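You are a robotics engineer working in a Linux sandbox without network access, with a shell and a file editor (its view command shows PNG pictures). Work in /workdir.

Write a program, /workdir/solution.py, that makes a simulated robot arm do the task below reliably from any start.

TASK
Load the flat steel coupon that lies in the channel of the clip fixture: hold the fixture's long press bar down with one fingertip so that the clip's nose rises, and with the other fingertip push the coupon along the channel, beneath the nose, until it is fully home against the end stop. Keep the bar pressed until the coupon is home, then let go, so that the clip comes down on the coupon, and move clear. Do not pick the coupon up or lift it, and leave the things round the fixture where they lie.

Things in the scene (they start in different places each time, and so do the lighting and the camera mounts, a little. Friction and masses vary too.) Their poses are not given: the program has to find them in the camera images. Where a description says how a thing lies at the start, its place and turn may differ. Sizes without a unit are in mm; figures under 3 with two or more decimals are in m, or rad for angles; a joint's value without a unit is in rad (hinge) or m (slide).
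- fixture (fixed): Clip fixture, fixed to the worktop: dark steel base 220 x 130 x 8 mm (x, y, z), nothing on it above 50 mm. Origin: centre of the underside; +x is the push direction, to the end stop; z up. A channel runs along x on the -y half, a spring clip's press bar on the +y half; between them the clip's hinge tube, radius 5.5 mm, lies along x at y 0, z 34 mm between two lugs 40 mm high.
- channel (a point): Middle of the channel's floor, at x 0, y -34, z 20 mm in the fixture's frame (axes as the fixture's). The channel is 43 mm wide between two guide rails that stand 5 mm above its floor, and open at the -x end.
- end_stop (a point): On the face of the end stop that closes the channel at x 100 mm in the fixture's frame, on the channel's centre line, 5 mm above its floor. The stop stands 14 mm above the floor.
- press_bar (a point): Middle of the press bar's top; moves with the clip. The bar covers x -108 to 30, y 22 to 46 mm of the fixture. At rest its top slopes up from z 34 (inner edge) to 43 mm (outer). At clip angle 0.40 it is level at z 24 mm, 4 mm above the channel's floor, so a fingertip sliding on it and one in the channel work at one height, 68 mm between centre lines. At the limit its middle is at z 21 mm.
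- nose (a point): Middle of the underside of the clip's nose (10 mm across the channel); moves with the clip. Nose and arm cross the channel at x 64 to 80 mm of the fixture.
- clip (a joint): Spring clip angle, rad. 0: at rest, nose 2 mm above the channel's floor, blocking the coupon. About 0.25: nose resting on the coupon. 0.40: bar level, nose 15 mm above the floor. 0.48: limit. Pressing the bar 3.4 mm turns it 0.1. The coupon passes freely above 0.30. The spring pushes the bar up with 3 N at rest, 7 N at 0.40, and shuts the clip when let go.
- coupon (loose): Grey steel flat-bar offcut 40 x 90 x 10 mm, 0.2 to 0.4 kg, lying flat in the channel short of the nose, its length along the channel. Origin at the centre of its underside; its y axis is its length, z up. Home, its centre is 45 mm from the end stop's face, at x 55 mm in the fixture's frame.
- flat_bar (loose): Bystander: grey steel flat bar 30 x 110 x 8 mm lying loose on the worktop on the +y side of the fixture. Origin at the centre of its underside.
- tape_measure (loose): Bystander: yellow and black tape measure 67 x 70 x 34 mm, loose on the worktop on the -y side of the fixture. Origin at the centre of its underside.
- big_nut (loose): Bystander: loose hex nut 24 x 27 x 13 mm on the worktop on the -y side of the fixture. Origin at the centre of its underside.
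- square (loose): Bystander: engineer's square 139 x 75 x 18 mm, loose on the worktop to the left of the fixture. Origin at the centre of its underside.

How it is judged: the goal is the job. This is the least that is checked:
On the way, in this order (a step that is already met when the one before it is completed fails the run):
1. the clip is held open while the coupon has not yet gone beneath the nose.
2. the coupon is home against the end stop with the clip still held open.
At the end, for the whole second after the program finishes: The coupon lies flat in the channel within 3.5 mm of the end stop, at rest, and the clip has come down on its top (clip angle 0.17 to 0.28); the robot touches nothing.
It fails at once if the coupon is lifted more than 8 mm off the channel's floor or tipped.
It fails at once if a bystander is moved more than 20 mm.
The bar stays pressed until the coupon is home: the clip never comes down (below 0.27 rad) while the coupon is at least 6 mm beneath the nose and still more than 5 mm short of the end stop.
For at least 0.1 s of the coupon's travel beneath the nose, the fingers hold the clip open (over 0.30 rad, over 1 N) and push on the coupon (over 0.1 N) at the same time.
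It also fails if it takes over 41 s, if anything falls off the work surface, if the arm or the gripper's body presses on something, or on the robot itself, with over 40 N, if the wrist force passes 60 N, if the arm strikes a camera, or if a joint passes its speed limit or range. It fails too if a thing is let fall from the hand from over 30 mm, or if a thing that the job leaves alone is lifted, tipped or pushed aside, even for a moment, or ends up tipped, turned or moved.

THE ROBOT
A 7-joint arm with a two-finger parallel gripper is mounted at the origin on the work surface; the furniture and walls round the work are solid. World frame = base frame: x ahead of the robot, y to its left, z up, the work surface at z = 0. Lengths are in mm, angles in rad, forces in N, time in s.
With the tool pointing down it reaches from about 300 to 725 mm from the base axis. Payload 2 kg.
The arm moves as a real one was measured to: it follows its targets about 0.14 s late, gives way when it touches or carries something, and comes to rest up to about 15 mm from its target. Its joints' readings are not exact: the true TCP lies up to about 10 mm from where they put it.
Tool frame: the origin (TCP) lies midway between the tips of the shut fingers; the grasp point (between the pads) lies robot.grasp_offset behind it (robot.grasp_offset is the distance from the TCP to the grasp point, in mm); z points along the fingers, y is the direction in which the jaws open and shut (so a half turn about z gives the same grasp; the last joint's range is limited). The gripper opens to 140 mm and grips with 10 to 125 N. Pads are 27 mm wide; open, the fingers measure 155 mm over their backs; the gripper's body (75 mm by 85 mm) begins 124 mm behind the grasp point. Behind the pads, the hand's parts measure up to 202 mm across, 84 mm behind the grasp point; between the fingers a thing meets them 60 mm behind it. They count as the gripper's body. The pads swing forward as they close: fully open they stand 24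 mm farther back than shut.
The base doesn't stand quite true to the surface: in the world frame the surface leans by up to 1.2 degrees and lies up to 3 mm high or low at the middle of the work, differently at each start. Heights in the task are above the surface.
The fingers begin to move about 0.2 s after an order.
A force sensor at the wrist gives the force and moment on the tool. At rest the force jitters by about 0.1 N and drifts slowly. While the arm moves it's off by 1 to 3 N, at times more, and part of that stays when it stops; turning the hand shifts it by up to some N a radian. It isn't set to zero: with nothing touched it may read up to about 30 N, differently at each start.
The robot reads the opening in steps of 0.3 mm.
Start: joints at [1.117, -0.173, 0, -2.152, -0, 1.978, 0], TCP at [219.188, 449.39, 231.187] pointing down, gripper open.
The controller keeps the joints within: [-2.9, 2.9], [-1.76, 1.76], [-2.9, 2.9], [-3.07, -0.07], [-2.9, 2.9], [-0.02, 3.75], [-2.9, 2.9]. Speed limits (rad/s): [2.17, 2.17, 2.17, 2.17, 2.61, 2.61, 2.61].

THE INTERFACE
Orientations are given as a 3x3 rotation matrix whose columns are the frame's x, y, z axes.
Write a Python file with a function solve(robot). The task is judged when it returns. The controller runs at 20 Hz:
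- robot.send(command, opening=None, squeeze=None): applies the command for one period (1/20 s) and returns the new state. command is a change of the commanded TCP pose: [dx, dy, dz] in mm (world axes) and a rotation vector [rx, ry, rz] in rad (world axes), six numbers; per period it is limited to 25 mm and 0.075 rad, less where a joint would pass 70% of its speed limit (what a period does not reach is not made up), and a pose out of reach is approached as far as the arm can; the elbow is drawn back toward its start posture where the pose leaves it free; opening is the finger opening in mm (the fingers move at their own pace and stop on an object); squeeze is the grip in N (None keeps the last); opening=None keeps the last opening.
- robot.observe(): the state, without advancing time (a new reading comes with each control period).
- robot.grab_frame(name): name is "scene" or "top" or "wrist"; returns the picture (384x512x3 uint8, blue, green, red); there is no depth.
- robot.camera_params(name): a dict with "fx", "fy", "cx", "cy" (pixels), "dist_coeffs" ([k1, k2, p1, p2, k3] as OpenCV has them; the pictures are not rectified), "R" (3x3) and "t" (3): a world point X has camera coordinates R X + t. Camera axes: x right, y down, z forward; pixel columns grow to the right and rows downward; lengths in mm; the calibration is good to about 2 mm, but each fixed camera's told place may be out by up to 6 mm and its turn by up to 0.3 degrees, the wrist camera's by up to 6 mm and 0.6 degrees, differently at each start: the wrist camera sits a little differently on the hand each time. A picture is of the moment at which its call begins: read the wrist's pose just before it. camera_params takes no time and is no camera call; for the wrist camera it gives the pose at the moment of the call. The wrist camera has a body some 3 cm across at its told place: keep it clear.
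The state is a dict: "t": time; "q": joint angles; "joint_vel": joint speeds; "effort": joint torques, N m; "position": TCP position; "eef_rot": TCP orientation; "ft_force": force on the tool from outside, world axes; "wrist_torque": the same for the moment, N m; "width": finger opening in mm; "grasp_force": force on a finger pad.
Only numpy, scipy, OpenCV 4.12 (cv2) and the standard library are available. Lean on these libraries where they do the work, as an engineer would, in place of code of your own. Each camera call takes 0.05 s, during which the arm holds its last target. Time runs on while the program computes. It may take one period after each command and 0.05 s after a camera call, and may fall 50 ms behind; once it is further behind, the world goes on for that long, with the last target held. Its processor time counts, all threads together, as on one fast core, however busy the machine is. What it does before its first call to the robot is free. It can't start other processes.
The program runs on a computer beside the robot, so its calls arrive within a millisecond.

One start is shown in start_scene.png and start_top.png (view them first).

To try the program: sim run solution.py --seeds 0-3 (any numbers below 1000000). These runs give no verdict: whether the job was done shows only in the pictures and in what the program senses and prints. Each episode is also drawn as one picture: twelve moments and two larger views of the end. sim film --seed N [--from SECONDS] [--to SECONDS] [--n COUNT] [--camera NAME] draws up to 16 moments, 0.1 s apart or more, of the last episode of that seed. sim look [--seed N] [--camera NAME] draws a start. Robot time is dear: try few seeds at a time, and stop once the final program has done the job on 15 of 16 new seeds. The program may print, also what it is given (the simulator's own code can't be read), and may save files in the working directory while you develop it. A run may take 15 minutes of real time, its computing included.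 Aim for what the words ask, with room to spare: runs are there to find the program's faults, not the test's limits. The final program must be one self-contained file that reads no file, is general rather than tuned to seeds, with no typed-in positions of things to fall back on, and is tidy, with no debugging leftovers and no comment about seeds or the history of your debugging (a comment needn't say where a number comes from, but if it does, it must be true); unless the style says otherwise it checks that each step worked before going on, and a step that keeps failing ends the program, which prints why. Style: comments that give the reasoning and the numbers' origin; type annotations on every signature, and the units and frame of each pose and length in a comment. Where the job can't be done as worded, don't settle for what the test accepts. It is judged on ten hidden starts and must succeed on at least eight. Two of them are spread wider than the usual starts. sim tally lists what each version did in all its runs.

View /workdir/start_scene.png

View /workdir/start_top.png

```bash
cd /workdir; ls -la; sim --help; sim run --help; sim look --help; sim film --help; python3 -V; nproc
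```

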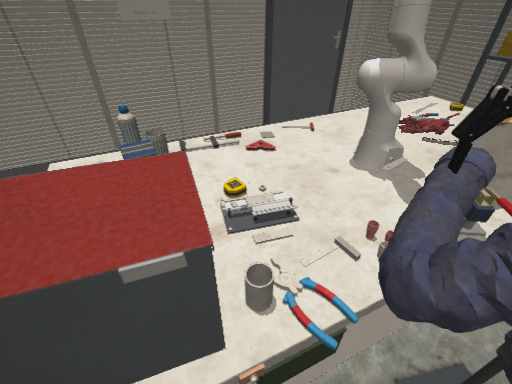

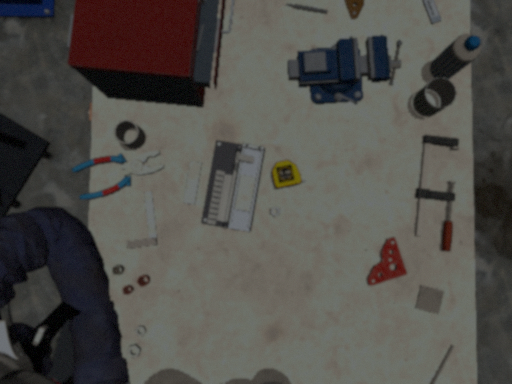

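```text
total 580
drwxr-xr-x  3 agent agent   4096 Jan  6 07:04 .
drwxr-xr-x 23 root  root    4096 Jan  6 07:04 ..
drwxr-xr-x  2 agent agent   4096 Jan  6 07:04 pics
-rw-r--r--  1 agent agent 296519 Jan  1  1970 start_scene.png
-rw-r--r--  1 agent agent 278612 Jan  1  1970 start_top.png
usage: sim [-h] {run,look,film,tally} ...

positional arguments:
  {run,look,film,tally}

options:
  -h, --help            show this help message and exit
usage: sim run [-h] [--seeds SEEDS] [--film] program

positional arguments:
  program

options:
  -h, --help     show this help message and exit
  --seeds SEEDS
  --film
usage: sim look [-h] [--seed SEED] [--camera CAMERA]

options:
  -h, --help       show this help message and exit
  --seed SEED
  --camera CAMERA
usage: sim film [-h] [--seed SEED] [--from START] [--to STOP] [--n N]
                [--camera CAMERA]

options:
  -h, --help       show this help message and exit
  --seed SEED
  --from START
  --to STOP
  --n N
  --camera CAMERA
Python 3.13.15
4
```

```bash
cd /workdir; cat > probe.py <<'E'
import numpy as np, cv2, pickle
def solve(robot):
    np.set_printoptions(precision=3,suppress=True)
    s=robot.observe(); print(s); print(robot.grasp_offset, [a for a in dir(robot) if a[0]!='_'])
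    for n in ("scene","top","wrist"):
        print(n,robot.camera_params(n))
        cv2.imwrite(f"p_{n}.png",cv2.resize(robot.grab_frame(n),None,fx=2,fy=2,interpolation=cv2.INTER_CUBIC))
E
sim run probe.py --seeds 0; ls pics; for i in 1 2 3 4; do sim look --seed $i --camera top; done
```

```text
seed 0: ran (1.45 s)
  peaks (forces smoothed over 0.04 s; joint_speed as a share of its limit): {'wrist_N': 0.04, 'joint_speed': 0.0}
  printed:
    {'t': 0.0, 'q': array([ 1.117, -0.172, -0.001, -2.151, -0.   ,  1.978,  0.   ]), 'joint_vel': array([-0.001, -0.   , -0.001, -0.   ,  0.   ,  0.001,  0.   ]), 'effort': array([ -0.049, -25.608,  -0.231,  23.937,   0.637,   2.593,  -0.026]), 'position': array([219.575, 449.373, 231.008]), 'eef_rot': array([[ 0.439,  0.898, -0.   ],
           [ 0.898, -0.439, -0.   ],
           [-0.   , -0.   , -1.   ]]), 'ft_force': array([ 2.414,  4.503, -7.533]), 'wrist_torque': array([ 0.099, -0.136, -0.052]), 'grasp_force': 0.0, 'width': 139.84099999999998}
    18.8 ['IKError', 'camera_params', 'grab_frame', 'grasp_offset', 'observe', 'send']
    scene {'fx': 259.6969340505975, 'fy': 259.6969340505975, 'cx': 254.89622105042258, 'cy': 188.34756727026416, 'dist_coeffs': array([-0.007,  0.   ,  0.   ,  0.   ,  0.   ]), 'R': array([[-0.875,  0.483, -0.01 ],
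           [ 0.288,  0.505, -0.814],
           [-0.388, -0.715, -0.581]]), 't': array([ 443.875, -123.891, 1115.194])}
    top {'fx': 524.7735841735713, 'fy': 524.7735841735713, 'cx': 254.91438383439774, 'cy': 190.05670991872094, 'dist_coeffs': array([-0.004,  0.   ,  0.   ,  0.   ,  0.   ]), 'R': array([[ 0.003, -1.   , -0.01 ],
           [-0.998, -0.002, -0.066],
           [ 0.066,  0.01 , -0.998]]), 't': array([  64.923,  560.842, 1335.444])}
    wrist {'fx': 274.40343276687145, 'fy': 274.40343276687145, 'cx': 253.70656131569976, 'cy': 193.12180194651995, 'dist_coeffs': array([-0.001,  0.   ,  0.   ,  0.   ,  0.   ]), 'R': array([[-0.898,  0.441,  0.   ],
           [ 0.43 ,  0.876,  0.219],
           [ 0.096,  0.197, -0.976]]), 't': array([  17.203, -516.184,  350.59 ])}
1 run
picture: /workdir/pics/look_1.png
picture: /workdir/pics/look_2.png
picture: /workdir/pics/look_3.png
picture: /workdir/pics/look_4.png
```

View /workdir/p_top.png

View /workdir/p_wrist.png

View /workdir/p_scene.png

```bash
cd /workdir; for i in 5 6 7 8 9; do sim look --seed $i --camera top; done; python3 -c "
import cv2,numpy as np
im=[cv2.resize(cv2.imread(f'pics/look_{i}.png'),(512,384)) for i in range(1,10)]
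print(cv2.imread('pics/look_1.png').shape)
cv2.imwrite('m.png',np.vstack([np.hstack(im[i:i+3]) for i in (0,3,6)]))"
```

View /workdir/m.png

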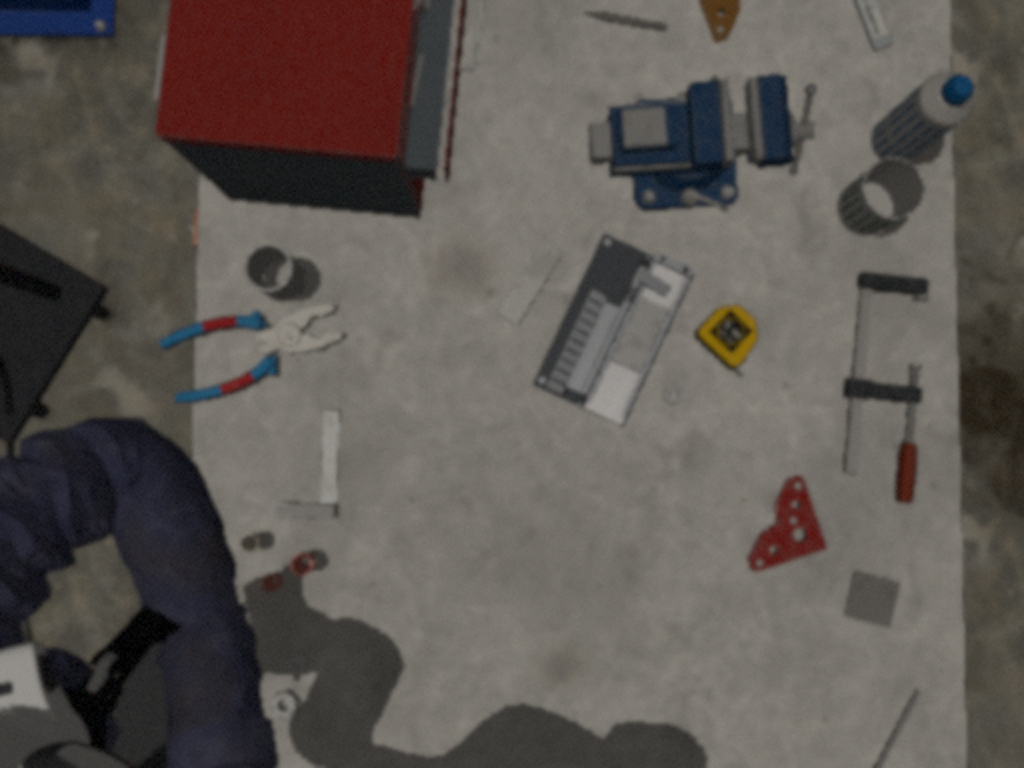

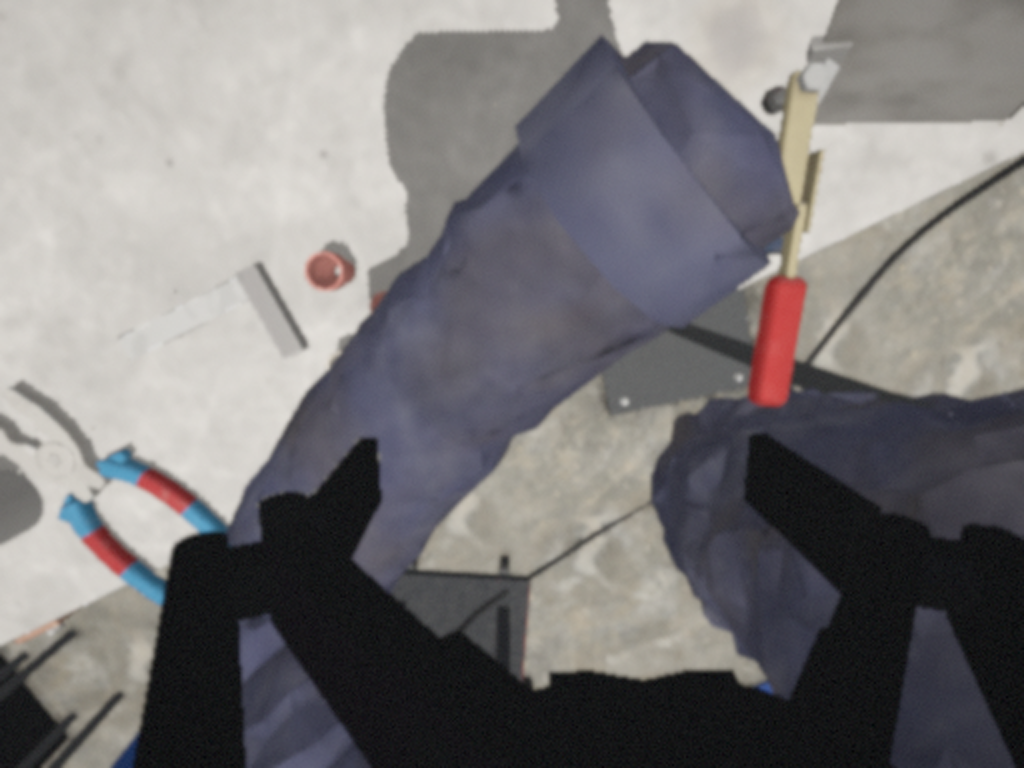

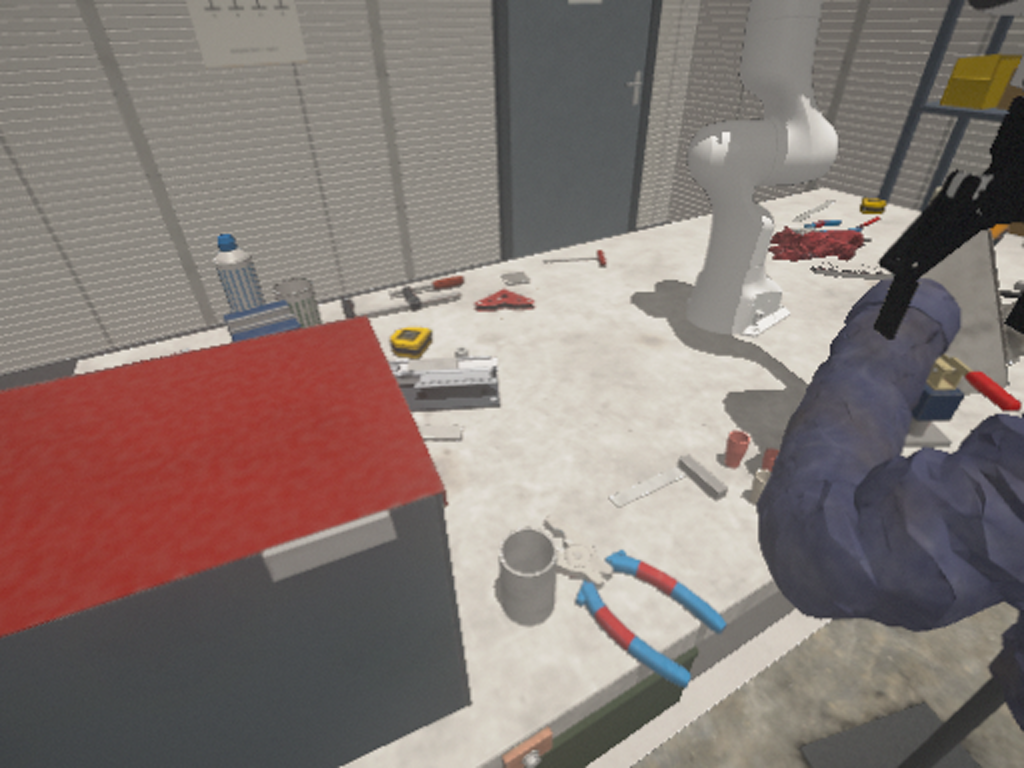

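```text
picture: /workdir/pics/look_5.png
picture: /workdir/pics/look_6.png
picture: /workdir/pics/look_7.png
picture: /workdir/pics/look_8.png
picture: /workdir/pics/look_9.png
(384, 512, 3)
```

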